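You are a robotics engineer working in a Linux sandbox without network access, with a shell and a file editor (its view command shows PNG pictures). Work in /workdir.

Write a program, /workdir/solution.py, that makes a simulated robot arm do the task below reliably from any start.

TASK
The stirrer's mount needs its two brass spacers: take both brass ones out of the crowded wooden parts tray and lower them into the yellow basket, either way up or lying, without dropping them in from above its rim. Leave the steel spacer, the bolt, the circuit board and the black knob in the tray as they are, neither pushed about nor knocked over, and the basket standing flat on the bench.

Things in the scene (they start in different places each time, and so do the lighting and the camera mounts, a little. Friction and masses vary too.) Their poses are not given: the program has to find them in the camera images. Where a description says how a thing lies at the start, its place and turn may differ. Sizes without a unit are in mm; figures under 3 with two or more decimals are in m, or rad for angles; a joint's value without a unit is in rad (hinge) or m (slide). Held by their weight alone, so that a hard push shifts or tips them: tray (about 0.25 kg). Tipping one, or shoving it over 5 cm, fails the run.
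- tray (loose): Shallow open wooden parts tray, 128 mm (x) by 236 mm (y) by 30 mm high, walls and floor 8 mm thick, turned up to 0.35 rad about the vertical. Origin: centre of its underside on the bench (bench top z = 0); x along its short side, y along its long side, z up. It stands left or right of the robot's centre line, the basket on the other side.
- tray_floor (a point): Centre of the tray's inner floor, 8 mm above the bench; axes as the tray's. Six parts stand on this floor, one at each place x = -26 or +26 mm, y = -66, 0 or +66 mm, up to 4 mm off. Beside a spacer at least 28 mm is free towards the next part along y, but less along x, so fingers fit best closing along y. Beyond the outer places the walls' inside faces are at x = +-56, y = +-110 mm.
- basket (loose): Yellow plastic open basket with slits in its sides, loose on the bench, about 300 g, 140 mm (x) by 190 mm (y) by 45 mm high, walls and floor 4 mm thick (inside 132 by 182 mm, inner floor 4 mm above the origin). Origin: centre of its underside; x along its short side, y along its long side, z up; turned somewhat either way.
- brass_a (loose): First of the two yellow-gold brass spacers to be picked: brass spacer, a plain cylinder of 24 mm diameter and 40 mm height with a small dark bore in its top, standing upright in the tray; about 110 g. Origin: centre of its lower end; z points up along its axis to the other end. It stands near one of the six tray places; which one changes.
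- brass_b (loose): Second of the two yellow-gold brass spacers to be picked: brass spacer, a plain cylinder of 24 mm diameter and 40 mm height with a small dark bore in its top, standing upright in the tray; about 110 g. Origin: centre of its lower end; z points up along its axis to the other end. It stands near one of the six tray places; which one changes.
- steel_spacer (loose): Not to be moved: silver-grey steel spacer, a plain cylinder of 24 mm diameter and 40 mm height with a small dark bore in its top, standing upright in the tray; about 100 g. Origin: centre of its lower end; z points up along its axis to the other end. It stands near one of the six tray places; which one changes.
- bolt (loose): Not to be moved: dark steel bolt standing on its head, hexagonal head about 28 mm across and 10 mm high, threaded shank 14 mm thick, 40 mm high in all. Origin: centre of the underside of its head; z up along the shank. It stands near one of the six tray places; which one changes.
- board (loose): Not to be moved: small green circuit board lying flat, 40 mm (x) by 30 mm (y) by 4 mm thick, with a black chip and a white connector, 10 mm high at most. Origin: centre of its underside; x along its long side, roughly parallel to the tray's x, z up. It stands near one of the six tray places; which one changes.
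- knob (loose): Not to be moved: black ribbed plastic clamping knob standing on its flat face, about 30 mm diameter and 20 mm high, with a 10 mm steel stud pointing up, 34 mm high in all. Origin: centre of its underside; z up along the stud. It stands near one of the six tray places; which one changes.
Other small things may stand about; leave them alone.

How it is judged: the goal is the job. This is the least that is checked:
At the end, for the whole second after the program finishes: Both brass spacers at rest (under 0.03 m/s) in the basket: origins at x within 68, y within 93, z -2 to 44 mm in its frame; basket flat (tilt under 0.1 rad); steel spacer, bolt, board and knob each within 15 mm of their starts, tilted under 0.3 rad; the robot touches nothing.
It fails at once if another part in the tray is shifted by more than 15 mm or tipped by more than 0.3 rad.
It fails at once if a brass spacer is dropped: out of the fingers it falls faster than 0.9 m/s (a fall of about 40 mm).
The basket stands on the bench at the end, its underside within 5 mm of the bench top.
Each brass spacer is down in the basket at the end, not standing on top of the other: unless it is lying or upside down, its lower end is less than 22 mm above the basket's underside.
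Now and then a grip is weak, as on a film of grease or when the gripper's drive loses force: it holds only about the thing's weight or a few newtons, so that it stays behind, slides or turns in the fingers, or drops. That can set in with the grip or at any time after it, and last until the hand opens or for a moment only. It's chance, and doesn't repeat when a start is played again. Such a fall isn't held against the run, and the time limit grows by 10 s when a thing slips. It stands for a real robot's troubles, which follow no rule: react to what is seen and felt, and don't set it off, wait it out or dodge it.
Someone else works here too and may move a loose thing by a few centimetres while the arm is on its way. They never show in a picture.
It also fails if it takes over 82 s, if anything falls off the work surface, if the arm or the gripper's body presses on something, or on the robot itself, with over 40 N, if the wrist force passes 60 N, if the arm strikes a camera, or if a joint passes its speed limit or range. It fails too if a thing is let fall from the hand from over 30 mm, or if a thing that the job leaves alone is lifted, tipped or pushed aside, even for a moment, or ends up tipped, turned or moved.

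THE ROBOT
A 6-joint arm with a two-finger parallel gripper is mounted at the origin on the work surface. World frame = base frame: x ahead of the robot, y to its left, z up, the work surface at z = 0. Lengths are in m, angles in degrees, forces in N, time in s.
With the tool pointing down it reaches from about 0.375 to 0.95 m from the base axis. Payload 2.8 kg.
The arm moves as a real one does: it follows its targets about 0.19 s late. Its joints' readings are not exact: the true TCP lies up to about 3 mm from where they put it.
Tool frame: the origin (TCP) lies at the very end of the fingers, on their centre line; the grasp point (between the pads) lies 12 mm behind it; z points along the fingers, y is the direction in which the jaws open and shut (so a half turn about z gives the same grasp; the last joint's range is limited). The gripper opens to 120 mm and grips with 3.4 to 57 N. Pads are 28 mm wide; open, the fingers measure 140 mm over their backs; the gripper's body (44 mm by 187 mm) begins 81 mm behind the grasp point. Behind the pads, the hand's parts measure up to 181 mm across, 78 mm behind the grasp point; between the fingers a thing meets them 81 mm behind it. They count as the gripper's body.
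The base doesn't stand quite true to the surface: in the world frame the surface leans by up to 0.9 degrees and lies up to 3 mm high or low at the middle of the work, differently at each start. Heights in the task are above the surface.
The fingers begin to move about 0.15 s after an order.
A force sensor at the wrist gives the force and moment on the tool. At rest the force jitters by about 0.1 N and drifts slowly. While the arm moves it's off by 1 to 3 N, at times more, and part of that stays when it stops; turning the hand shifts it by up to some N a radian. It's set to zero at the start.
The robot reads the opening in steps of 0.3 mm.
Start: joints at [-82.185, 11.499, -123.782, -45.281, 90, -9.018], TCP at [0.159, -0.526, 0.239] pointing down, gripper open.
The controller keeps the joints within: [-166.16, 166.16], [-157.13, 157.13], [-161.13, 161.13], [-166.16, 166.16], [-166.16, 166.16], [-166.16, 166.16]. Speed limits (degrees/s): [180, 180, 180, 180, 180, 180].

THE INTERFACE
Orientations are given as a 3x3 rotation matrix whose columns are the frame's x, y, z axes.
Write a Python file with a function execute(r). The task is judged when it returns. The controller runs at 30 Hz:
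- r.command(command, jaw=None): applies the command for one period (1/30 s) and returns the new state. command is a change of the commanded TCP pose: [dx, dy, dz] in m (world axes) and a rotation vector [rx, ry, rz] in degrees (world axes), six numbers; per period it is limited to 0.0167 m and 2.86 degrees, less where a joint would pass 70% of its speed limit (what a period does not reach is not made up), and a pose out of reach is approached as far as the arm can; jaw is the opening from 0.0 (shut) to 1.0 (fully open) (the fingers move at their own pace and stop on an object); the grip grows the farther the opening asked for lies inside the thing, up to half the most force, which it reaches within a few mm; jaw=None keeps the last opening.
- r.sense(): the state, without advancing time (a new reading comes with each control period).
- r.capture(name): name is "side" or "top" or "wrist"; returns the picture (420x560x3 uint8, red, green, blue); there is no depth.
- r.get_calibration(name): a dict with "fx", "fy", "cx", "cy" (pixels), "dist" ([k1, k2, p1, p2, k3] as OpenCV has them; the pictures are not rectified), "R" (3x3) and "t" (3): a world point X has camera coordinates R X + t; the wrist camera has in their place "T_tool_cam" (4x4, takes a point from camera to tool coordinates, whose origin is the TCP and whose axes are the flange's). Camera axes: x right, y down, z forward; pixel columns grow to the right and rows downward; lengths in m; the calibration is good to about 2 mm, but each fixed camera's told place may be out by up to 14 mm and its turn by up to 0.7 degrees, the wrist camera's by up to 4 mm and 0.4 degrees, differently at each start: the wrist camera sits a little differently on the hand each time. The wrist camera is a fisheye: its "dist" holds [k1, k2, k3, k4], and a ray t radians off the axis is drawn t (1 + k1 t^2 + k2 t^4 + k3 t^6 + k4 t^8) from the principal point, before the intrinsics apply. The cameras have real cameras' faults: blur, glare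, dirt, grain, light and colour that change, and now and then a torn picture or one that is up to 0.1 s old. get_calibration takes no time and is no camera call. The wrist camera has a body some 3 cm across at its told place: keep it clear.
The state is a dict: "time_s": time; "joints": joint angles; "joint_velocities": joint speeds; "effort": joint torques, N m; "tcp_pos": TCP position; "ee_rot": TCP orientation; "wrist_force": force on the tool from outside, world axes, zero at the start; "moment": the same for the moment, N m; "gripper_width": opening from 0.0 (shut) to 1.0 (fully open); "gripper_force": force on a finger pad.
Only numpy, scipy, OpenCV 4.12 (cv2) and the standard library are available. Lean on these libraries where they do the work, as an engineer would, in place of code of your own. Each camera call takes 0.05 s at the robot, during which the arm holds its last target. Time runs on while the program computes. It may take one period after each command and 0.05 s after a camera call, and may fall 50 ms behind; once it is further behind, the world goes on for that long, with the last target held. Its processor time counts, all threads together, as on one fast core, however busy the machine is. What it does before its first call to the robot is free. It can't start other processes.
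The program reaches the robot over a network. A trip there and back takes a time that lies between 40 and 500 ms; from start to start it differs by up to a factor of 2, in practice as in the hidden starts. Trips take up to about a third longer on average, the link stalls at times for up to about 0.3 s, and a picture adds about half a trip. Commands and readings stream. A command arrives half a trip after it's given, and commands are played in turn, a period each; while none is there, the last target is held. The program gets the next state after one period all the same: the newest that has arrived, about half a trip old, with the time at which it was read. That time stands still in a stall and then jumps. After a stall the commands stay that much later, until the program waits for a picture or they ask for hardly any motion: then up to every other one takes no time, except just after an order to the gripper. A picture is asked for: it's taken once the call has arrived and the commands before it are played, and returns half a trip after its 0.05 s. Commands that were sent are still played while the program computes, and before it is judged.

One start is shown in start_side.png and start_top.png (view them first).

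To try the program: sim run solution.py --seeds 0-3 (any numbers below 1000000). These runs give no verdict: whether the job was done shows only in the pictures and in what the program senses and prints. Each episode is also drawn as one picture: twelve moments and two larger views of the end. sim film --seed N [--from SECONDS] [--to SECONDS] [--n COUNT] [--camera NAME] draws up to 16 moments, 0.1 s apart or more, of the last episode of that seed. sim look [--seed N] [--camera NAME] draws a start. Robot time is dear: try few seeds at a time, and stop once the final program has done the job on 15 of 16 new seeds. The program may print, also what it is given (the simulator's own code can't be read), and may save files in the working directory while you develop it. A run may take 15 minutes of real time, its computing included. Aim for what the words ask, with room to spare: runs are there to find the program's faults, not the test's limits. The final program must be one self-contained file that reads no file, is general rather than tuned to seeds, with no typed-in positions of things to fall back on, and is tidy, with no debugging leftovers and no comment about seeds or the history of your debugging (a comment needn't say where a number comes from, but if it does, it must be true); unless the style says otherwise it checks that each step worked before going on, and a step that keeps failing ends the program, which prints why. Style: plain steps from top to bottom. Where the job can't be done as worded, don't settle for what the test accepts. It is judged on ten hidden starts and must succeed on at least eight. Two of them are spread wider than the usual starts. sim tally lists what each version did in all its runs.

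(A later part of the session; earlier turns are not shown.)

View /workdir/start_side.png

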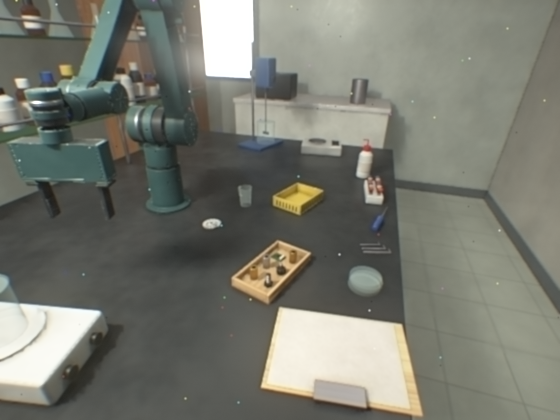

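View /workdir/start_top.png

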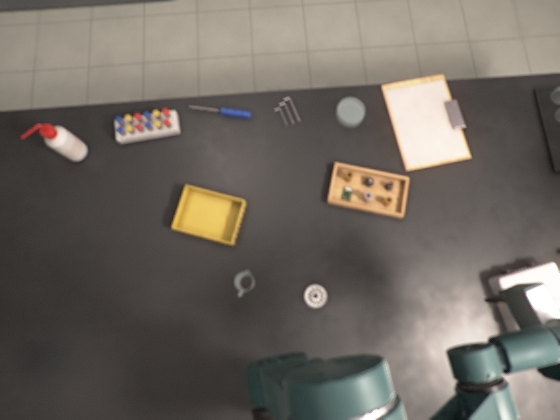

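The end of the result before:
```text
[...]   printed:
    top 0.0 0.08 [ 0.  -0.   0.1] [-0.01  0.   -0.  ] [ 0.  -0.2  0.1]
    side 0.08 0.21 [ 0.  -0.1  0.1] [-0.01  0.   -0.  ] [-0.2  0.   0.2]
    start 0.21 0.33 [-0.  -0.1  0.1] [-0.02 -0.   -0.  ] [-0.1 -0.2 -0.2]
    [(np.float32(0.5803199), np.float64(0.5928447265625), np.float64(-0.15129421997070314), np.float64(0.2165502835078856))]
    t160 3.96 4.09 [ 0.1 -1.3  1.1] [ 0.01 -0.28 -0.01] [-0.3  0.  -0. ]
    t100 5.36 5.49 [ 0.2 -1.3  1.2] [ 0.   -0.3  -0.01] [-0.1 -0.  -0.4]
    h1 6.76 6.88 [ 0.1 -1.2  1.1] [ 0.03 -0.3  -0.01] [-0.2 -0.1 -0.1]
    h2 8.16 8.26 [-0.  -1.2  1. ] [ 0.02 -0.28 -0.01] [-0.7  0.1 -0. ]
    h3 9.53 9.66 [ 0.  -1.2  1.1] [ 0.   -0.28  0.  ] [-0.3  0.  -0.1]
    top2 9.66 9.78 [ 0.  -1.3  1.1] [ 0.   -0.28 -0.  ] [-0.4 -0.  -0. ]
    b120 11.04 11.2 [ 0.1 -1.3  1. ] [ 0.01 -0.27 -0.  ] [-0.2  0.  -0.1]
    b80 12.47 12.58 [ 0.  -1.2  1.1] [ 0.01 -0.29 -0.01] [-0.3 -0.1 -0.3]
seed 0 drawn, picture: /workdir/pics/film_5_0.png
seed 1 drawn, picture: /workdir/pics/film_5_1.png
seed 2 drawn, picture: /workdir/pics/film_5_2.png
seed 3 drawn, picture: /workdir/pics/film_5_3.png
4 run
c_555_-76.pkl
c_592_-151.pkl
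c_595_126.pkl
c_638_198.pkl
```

```bash
cd /workdir; cat > mont.py <<'E'
import cv2,numpy as np,pickle,glob
fs=sorted(glob.glob('data/c_*.pkl'))
for k,f in enumerate(fs):
    D=pickle.load(open(f,'rb'))
    im=[s[2][...,::-1] for s in D['shots'] if s[1] not in('side',)]
    cv2.imwrite(f'm{k}.png',np.vstack([np.hstack(im[i:i+3]) for i in (1,4,7)]))
E
python3 mont.py
```

View /workdir/m0.png

View /workdir/m1.png

View /workdir/m2.png

View /workdir/m3.png

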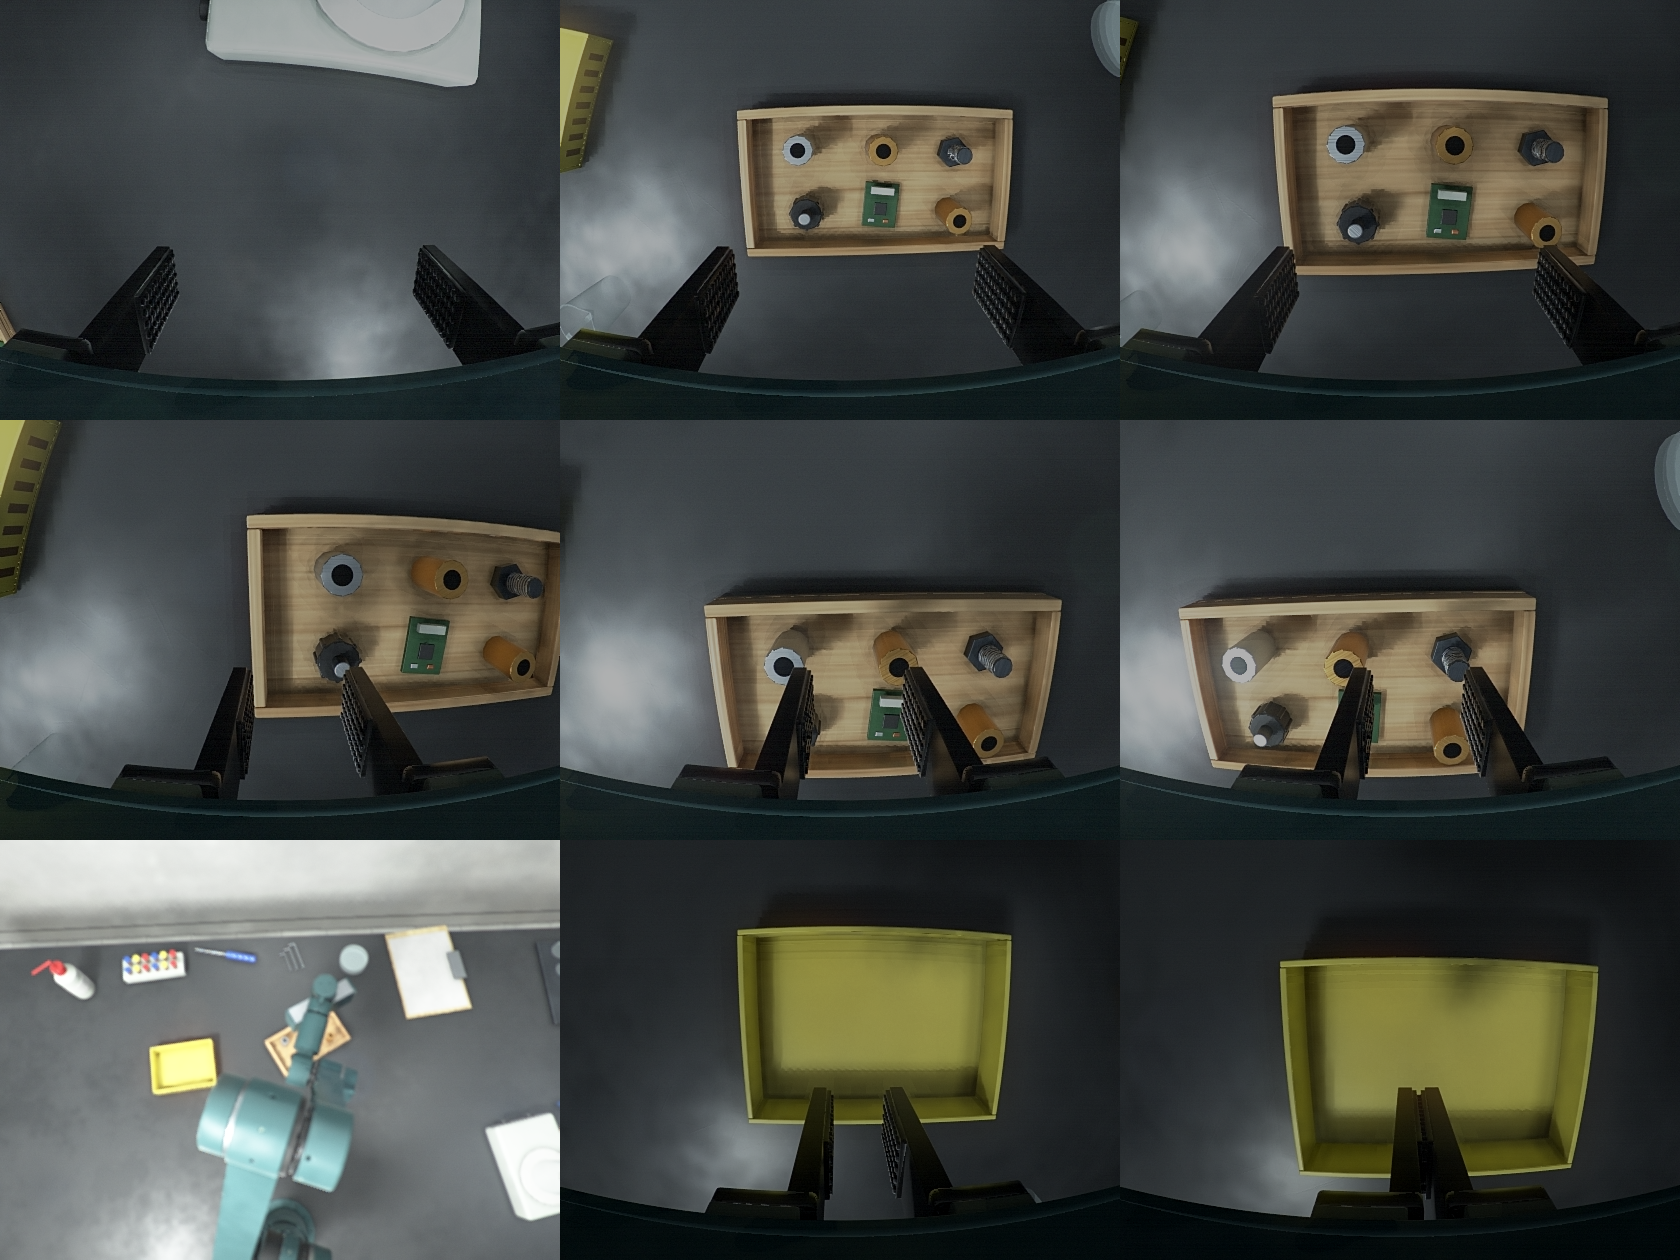

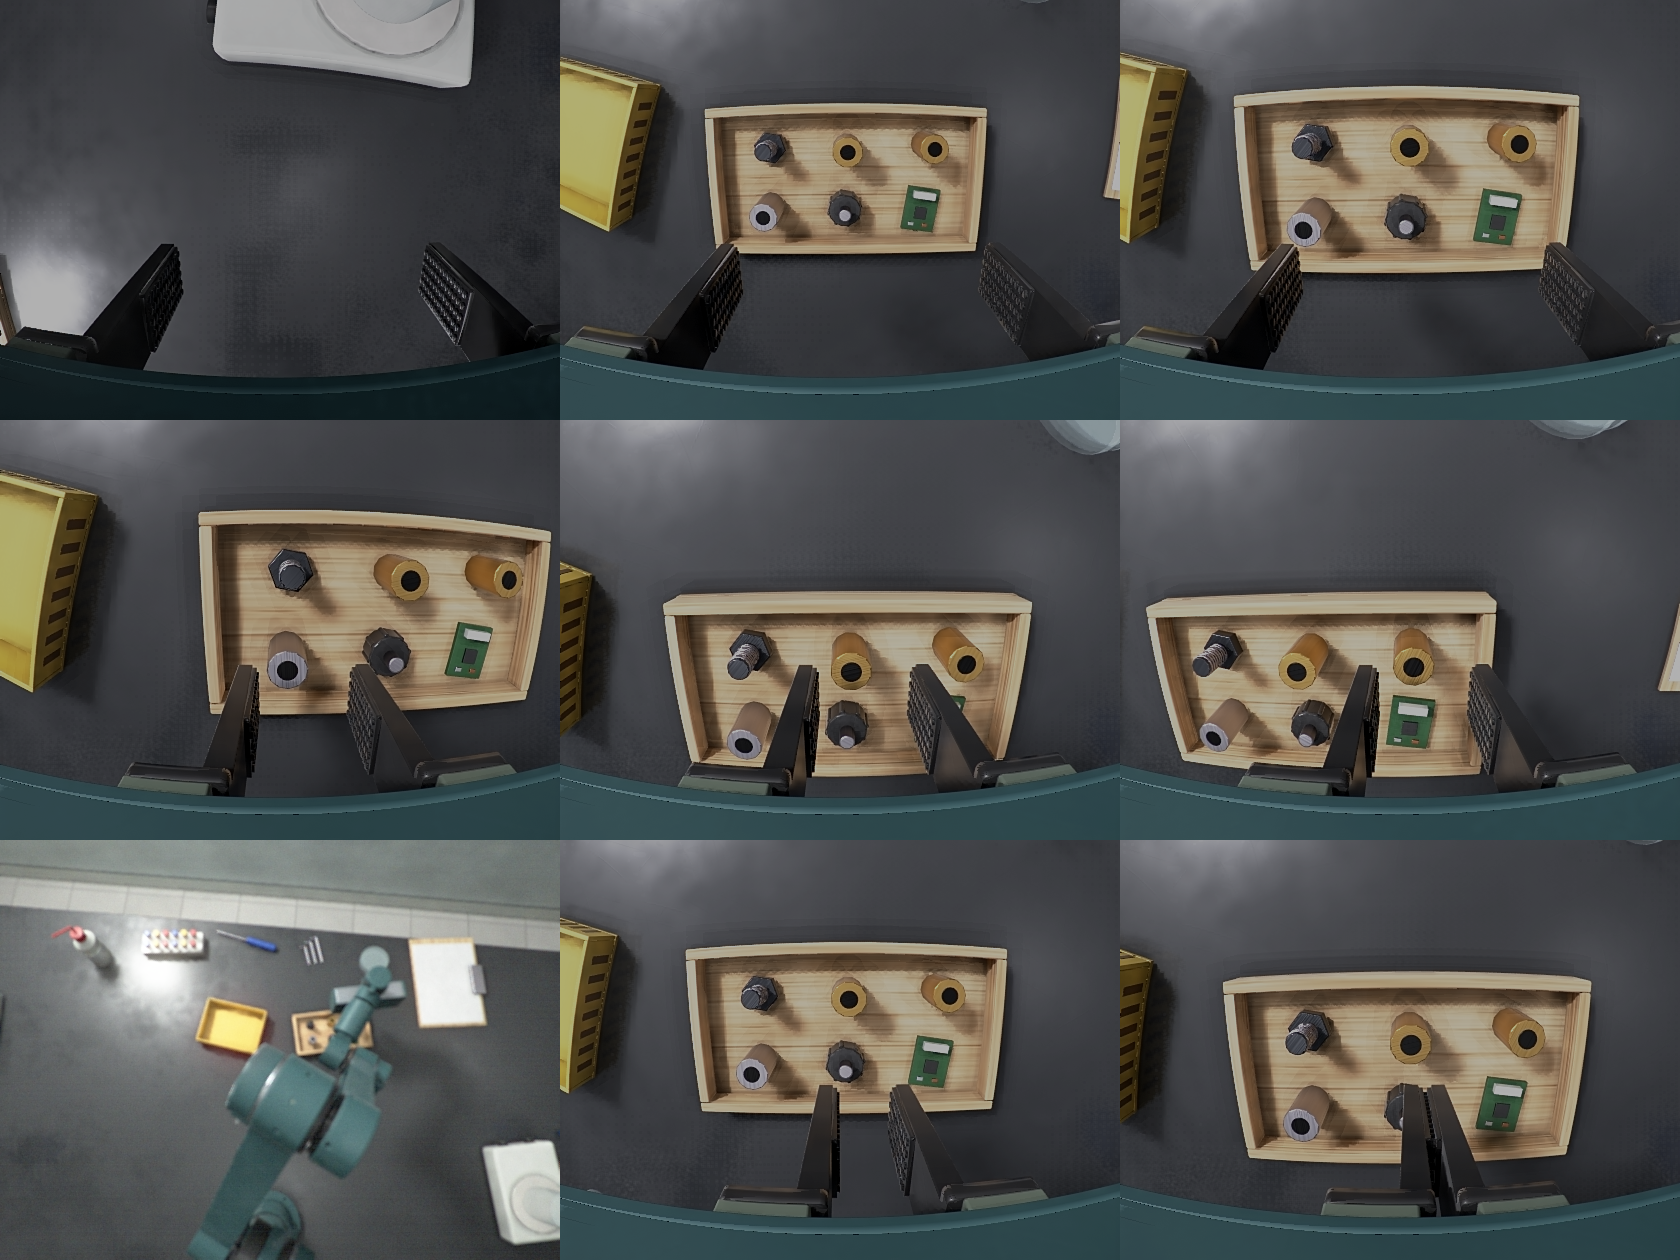

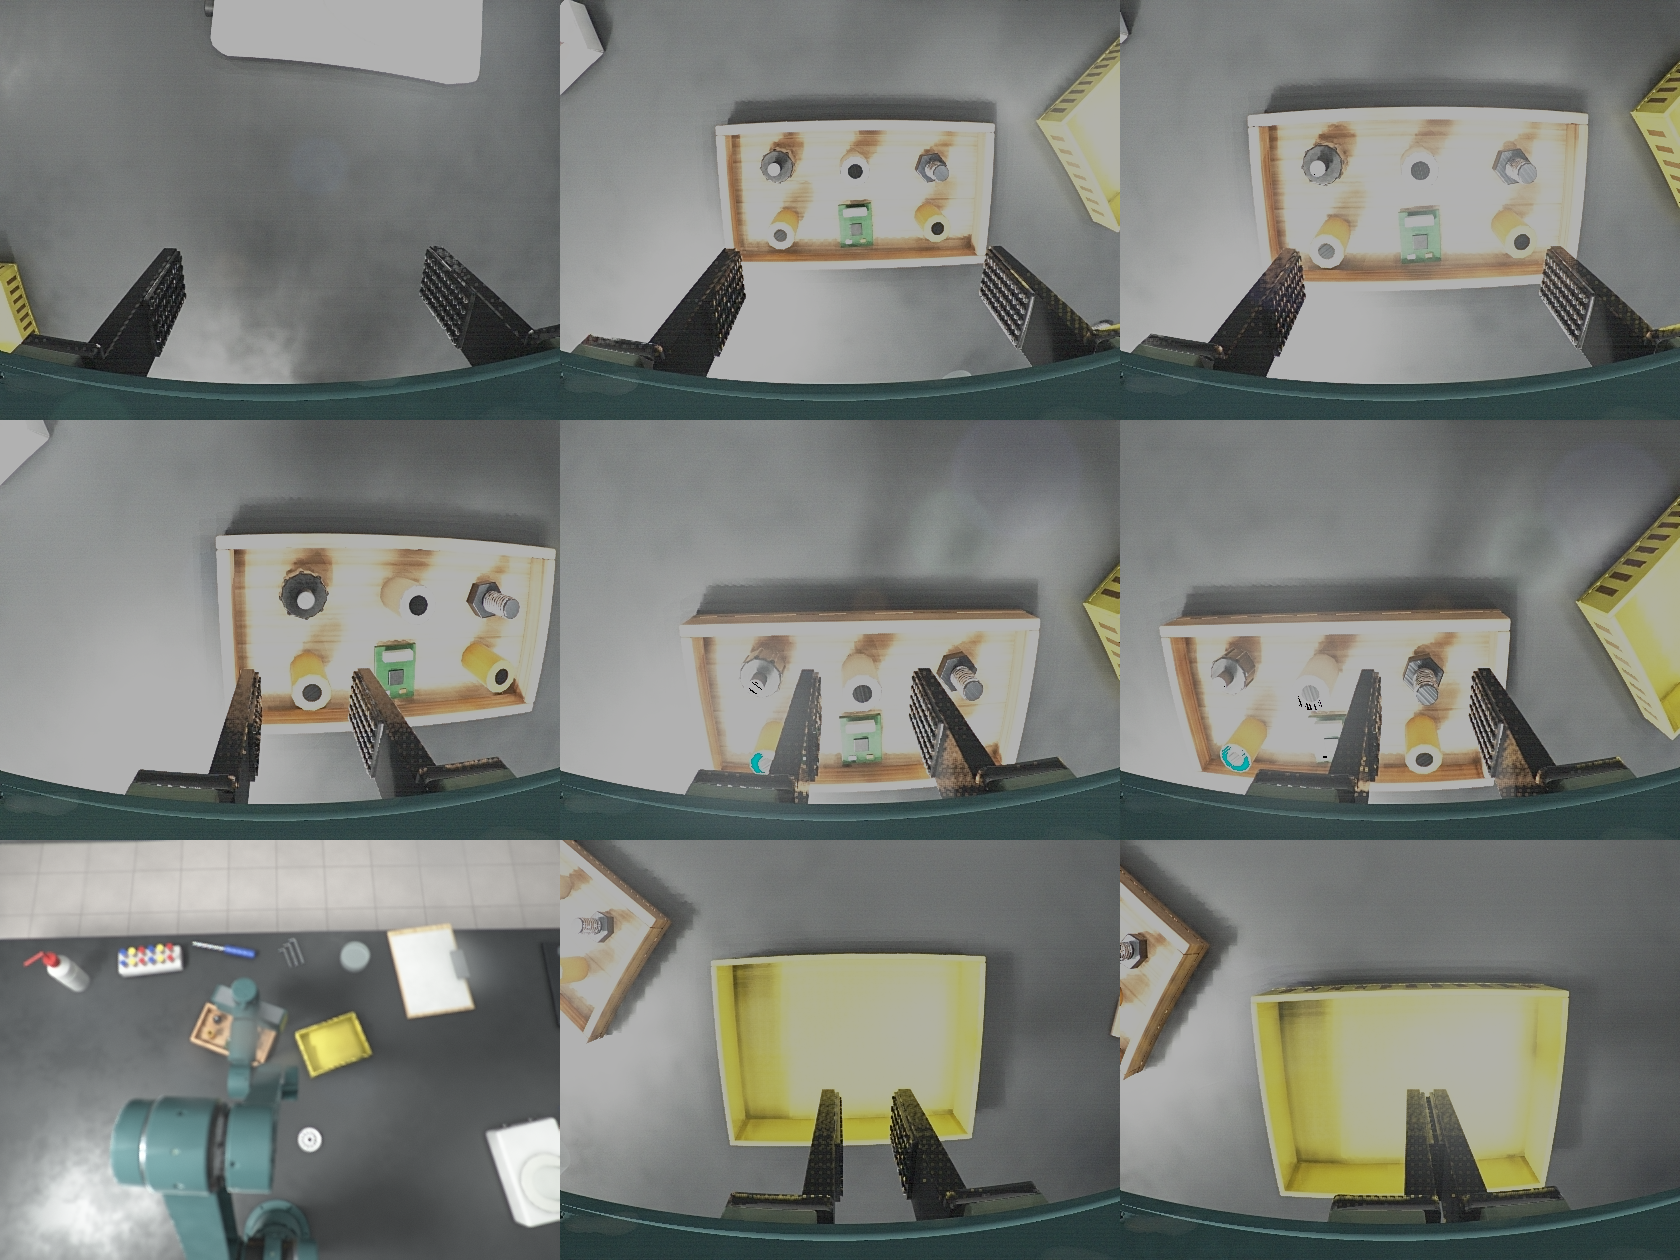

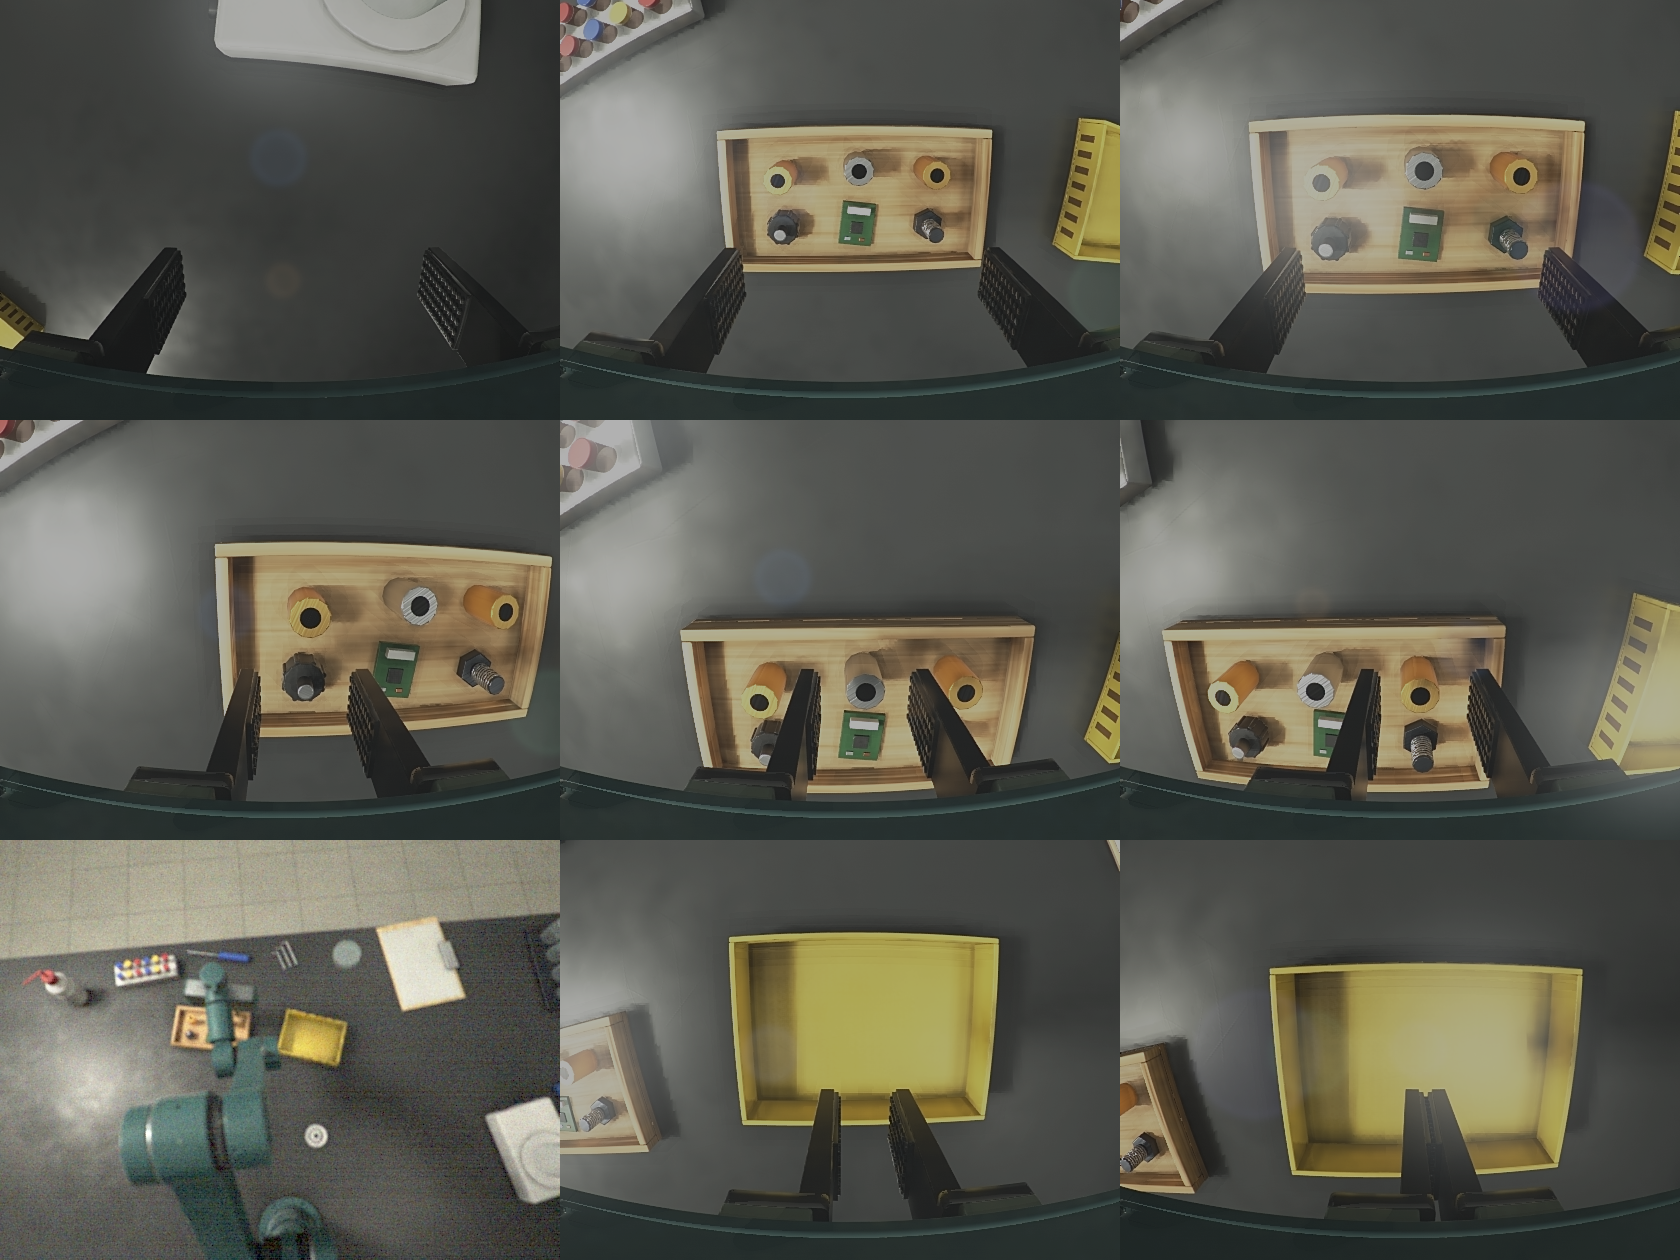

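```bash
cd /workdir; cat > t1.py <<'E'
import cv2,numpy as np,pickle,glob
fs=sorted(glob.glob('data/c_*.pkl'))
rows=[];fr=[]
for k,f in enumerate(fs):
    D=pickle.load(open(f,'rb'))
    S={s[1]:s for s in D['shots']}
    im=S['t100'][2][70:310,100:510]
    g=cv2.GaussianBlur(im,(0,0),1).astype(np.float32)
    R,G,B=cv2.split(g)
    a=(G-B)/(G+15); b=(R-B)/(R+15); c=(G-B)/(np.abs(R-B)+10)
    cm=lambda x:cv2.applyColorMap(np.clip(x*255,0,255).astype(np.uint8),cv2.COLORMAP_TURBO)
    rows.append(np.hstack([im[...,::-1],cm(a/0.8),cm(b/0.8),cm(c)]))
    fr.append(np.hstack([cv2.resize(np.clip(255*(S[t][2][230:380,230:380,::-1]/170.)**0.6,0,255).astype(np.uint8),None,fx=3,fy=3,interpolation=cv2.INTER_CUBIC) for t in('b120','b80')]))
    print(D['cal']['wrist'], S['b120'][3]['gripper_width']*120,S['b80'][3]['gripper_width']*120, S['b80'][3]['gripper_force'])
cv2.imwrite('m.png',np.vstack(rows));cv2.imwrite('m1.png',np.vstack([np.hstack(fr[:2]),np.hstack(fr[2:])]))
E
python3 t1.py
```

View /workdir/m.png

View /workdir/m1.png

```text
{'fx': 366.8875, 'fy': 366.625, 'cx': 279.5, 'cy': 209.5, 'dist': array([-0.012,  0.   ,  0.   ,  0.   ]), 'T_tool_cam': array([[-1.56502596e-04, -9.62165423e-01, -2.72465915e-01,
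         7.68208178e-02],
       [ 9.99999984e-01, -1.27226304e-04, -1.25115988e-04,
        -1.07607809e-02],
       [ 8.57174465e-05, -2.72465930e-01,  9.62165427e-01,
        -1.62202163e-01],
       [ 0.00000000e+00,  0.00000000e+00,  0.00000000e+00,
         1.00000000e+00]])} 23.88807461692205 0.5756162558294471 0.0
{'fx': 366.8875, 'fy': 366.625, 'cx': 279.5, 'cy': 209.5, 'dist': array([-0.012,  0.   ,  0.   ,  0.   ]), 'T_tool_cam': array([[-1.56502596e-04, -9.62165423e-01, -2.72465915e-01,
         7.68219149e-02],
       [ 9.99999984e-01, -1.27226304e-04, -1.25115988e-04,
        -1.07603069e-02],
       [ 8.57174465e-05, -2.72465930e-01,  9.62165427e-01,
        -1.62203061e-01],
       [ 0.00000000e+00,  0.00000000e+00,  0.00000000e+00,
         1.00000000e+00]])} 23.88807461692205 0.5756162558294471 0.0
{'fx': 366.8875, 'fy': 366.625, 'cx': 279.5, 'cy': 209.5, 'dist': array([-0.012,  0.   ,  0.   ,  0.   ]), 'T_tool_cam': array([[-1.56502596e-04, -9.62165423e-01, -2.72465915e-01,
         7.68206844e-02],
       [ 9.99999984e-01, -1.27226304e-04, -1.25115988e-04,
        -1.07589215e-02],
       [ 8.57174465e-05, -2.72465930e-01,  9.62165427e-01,
        -1.62204449e-01],
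       [ 0.00000000e+00,  0.00000000e+00,  0.00000000e+00,
         1.00000000e+00]])} 23.88807461692205 0.5756162558294471 0.0
{'fx': 366.8875, 'fy': 366.625, 'cx': 279.5, 'cy': 209.5, 'dist': array([-0.012,  0.   ,  0.   ,  0.   ]), 'T_tool_cam': array([[-1.56502596e-04, -9.62165423e-01, -2.72465915e-01,
         7.68227104e-02],
       [ 9.99999984e-01, -1.27226304e-04, -1.25115988e-04,
        -1.07636276e-02],
       [ 8.57174465e-05, -2.72465930e-01,  9.62165427e-01,
        -1.62199170e-01],
       [ 0.00000000e+00,  0.00000000e+00,  0.00000000e+00,
         1.00000000e+00]])} 23.88807461692205 0.5756162558294471 0.0
```

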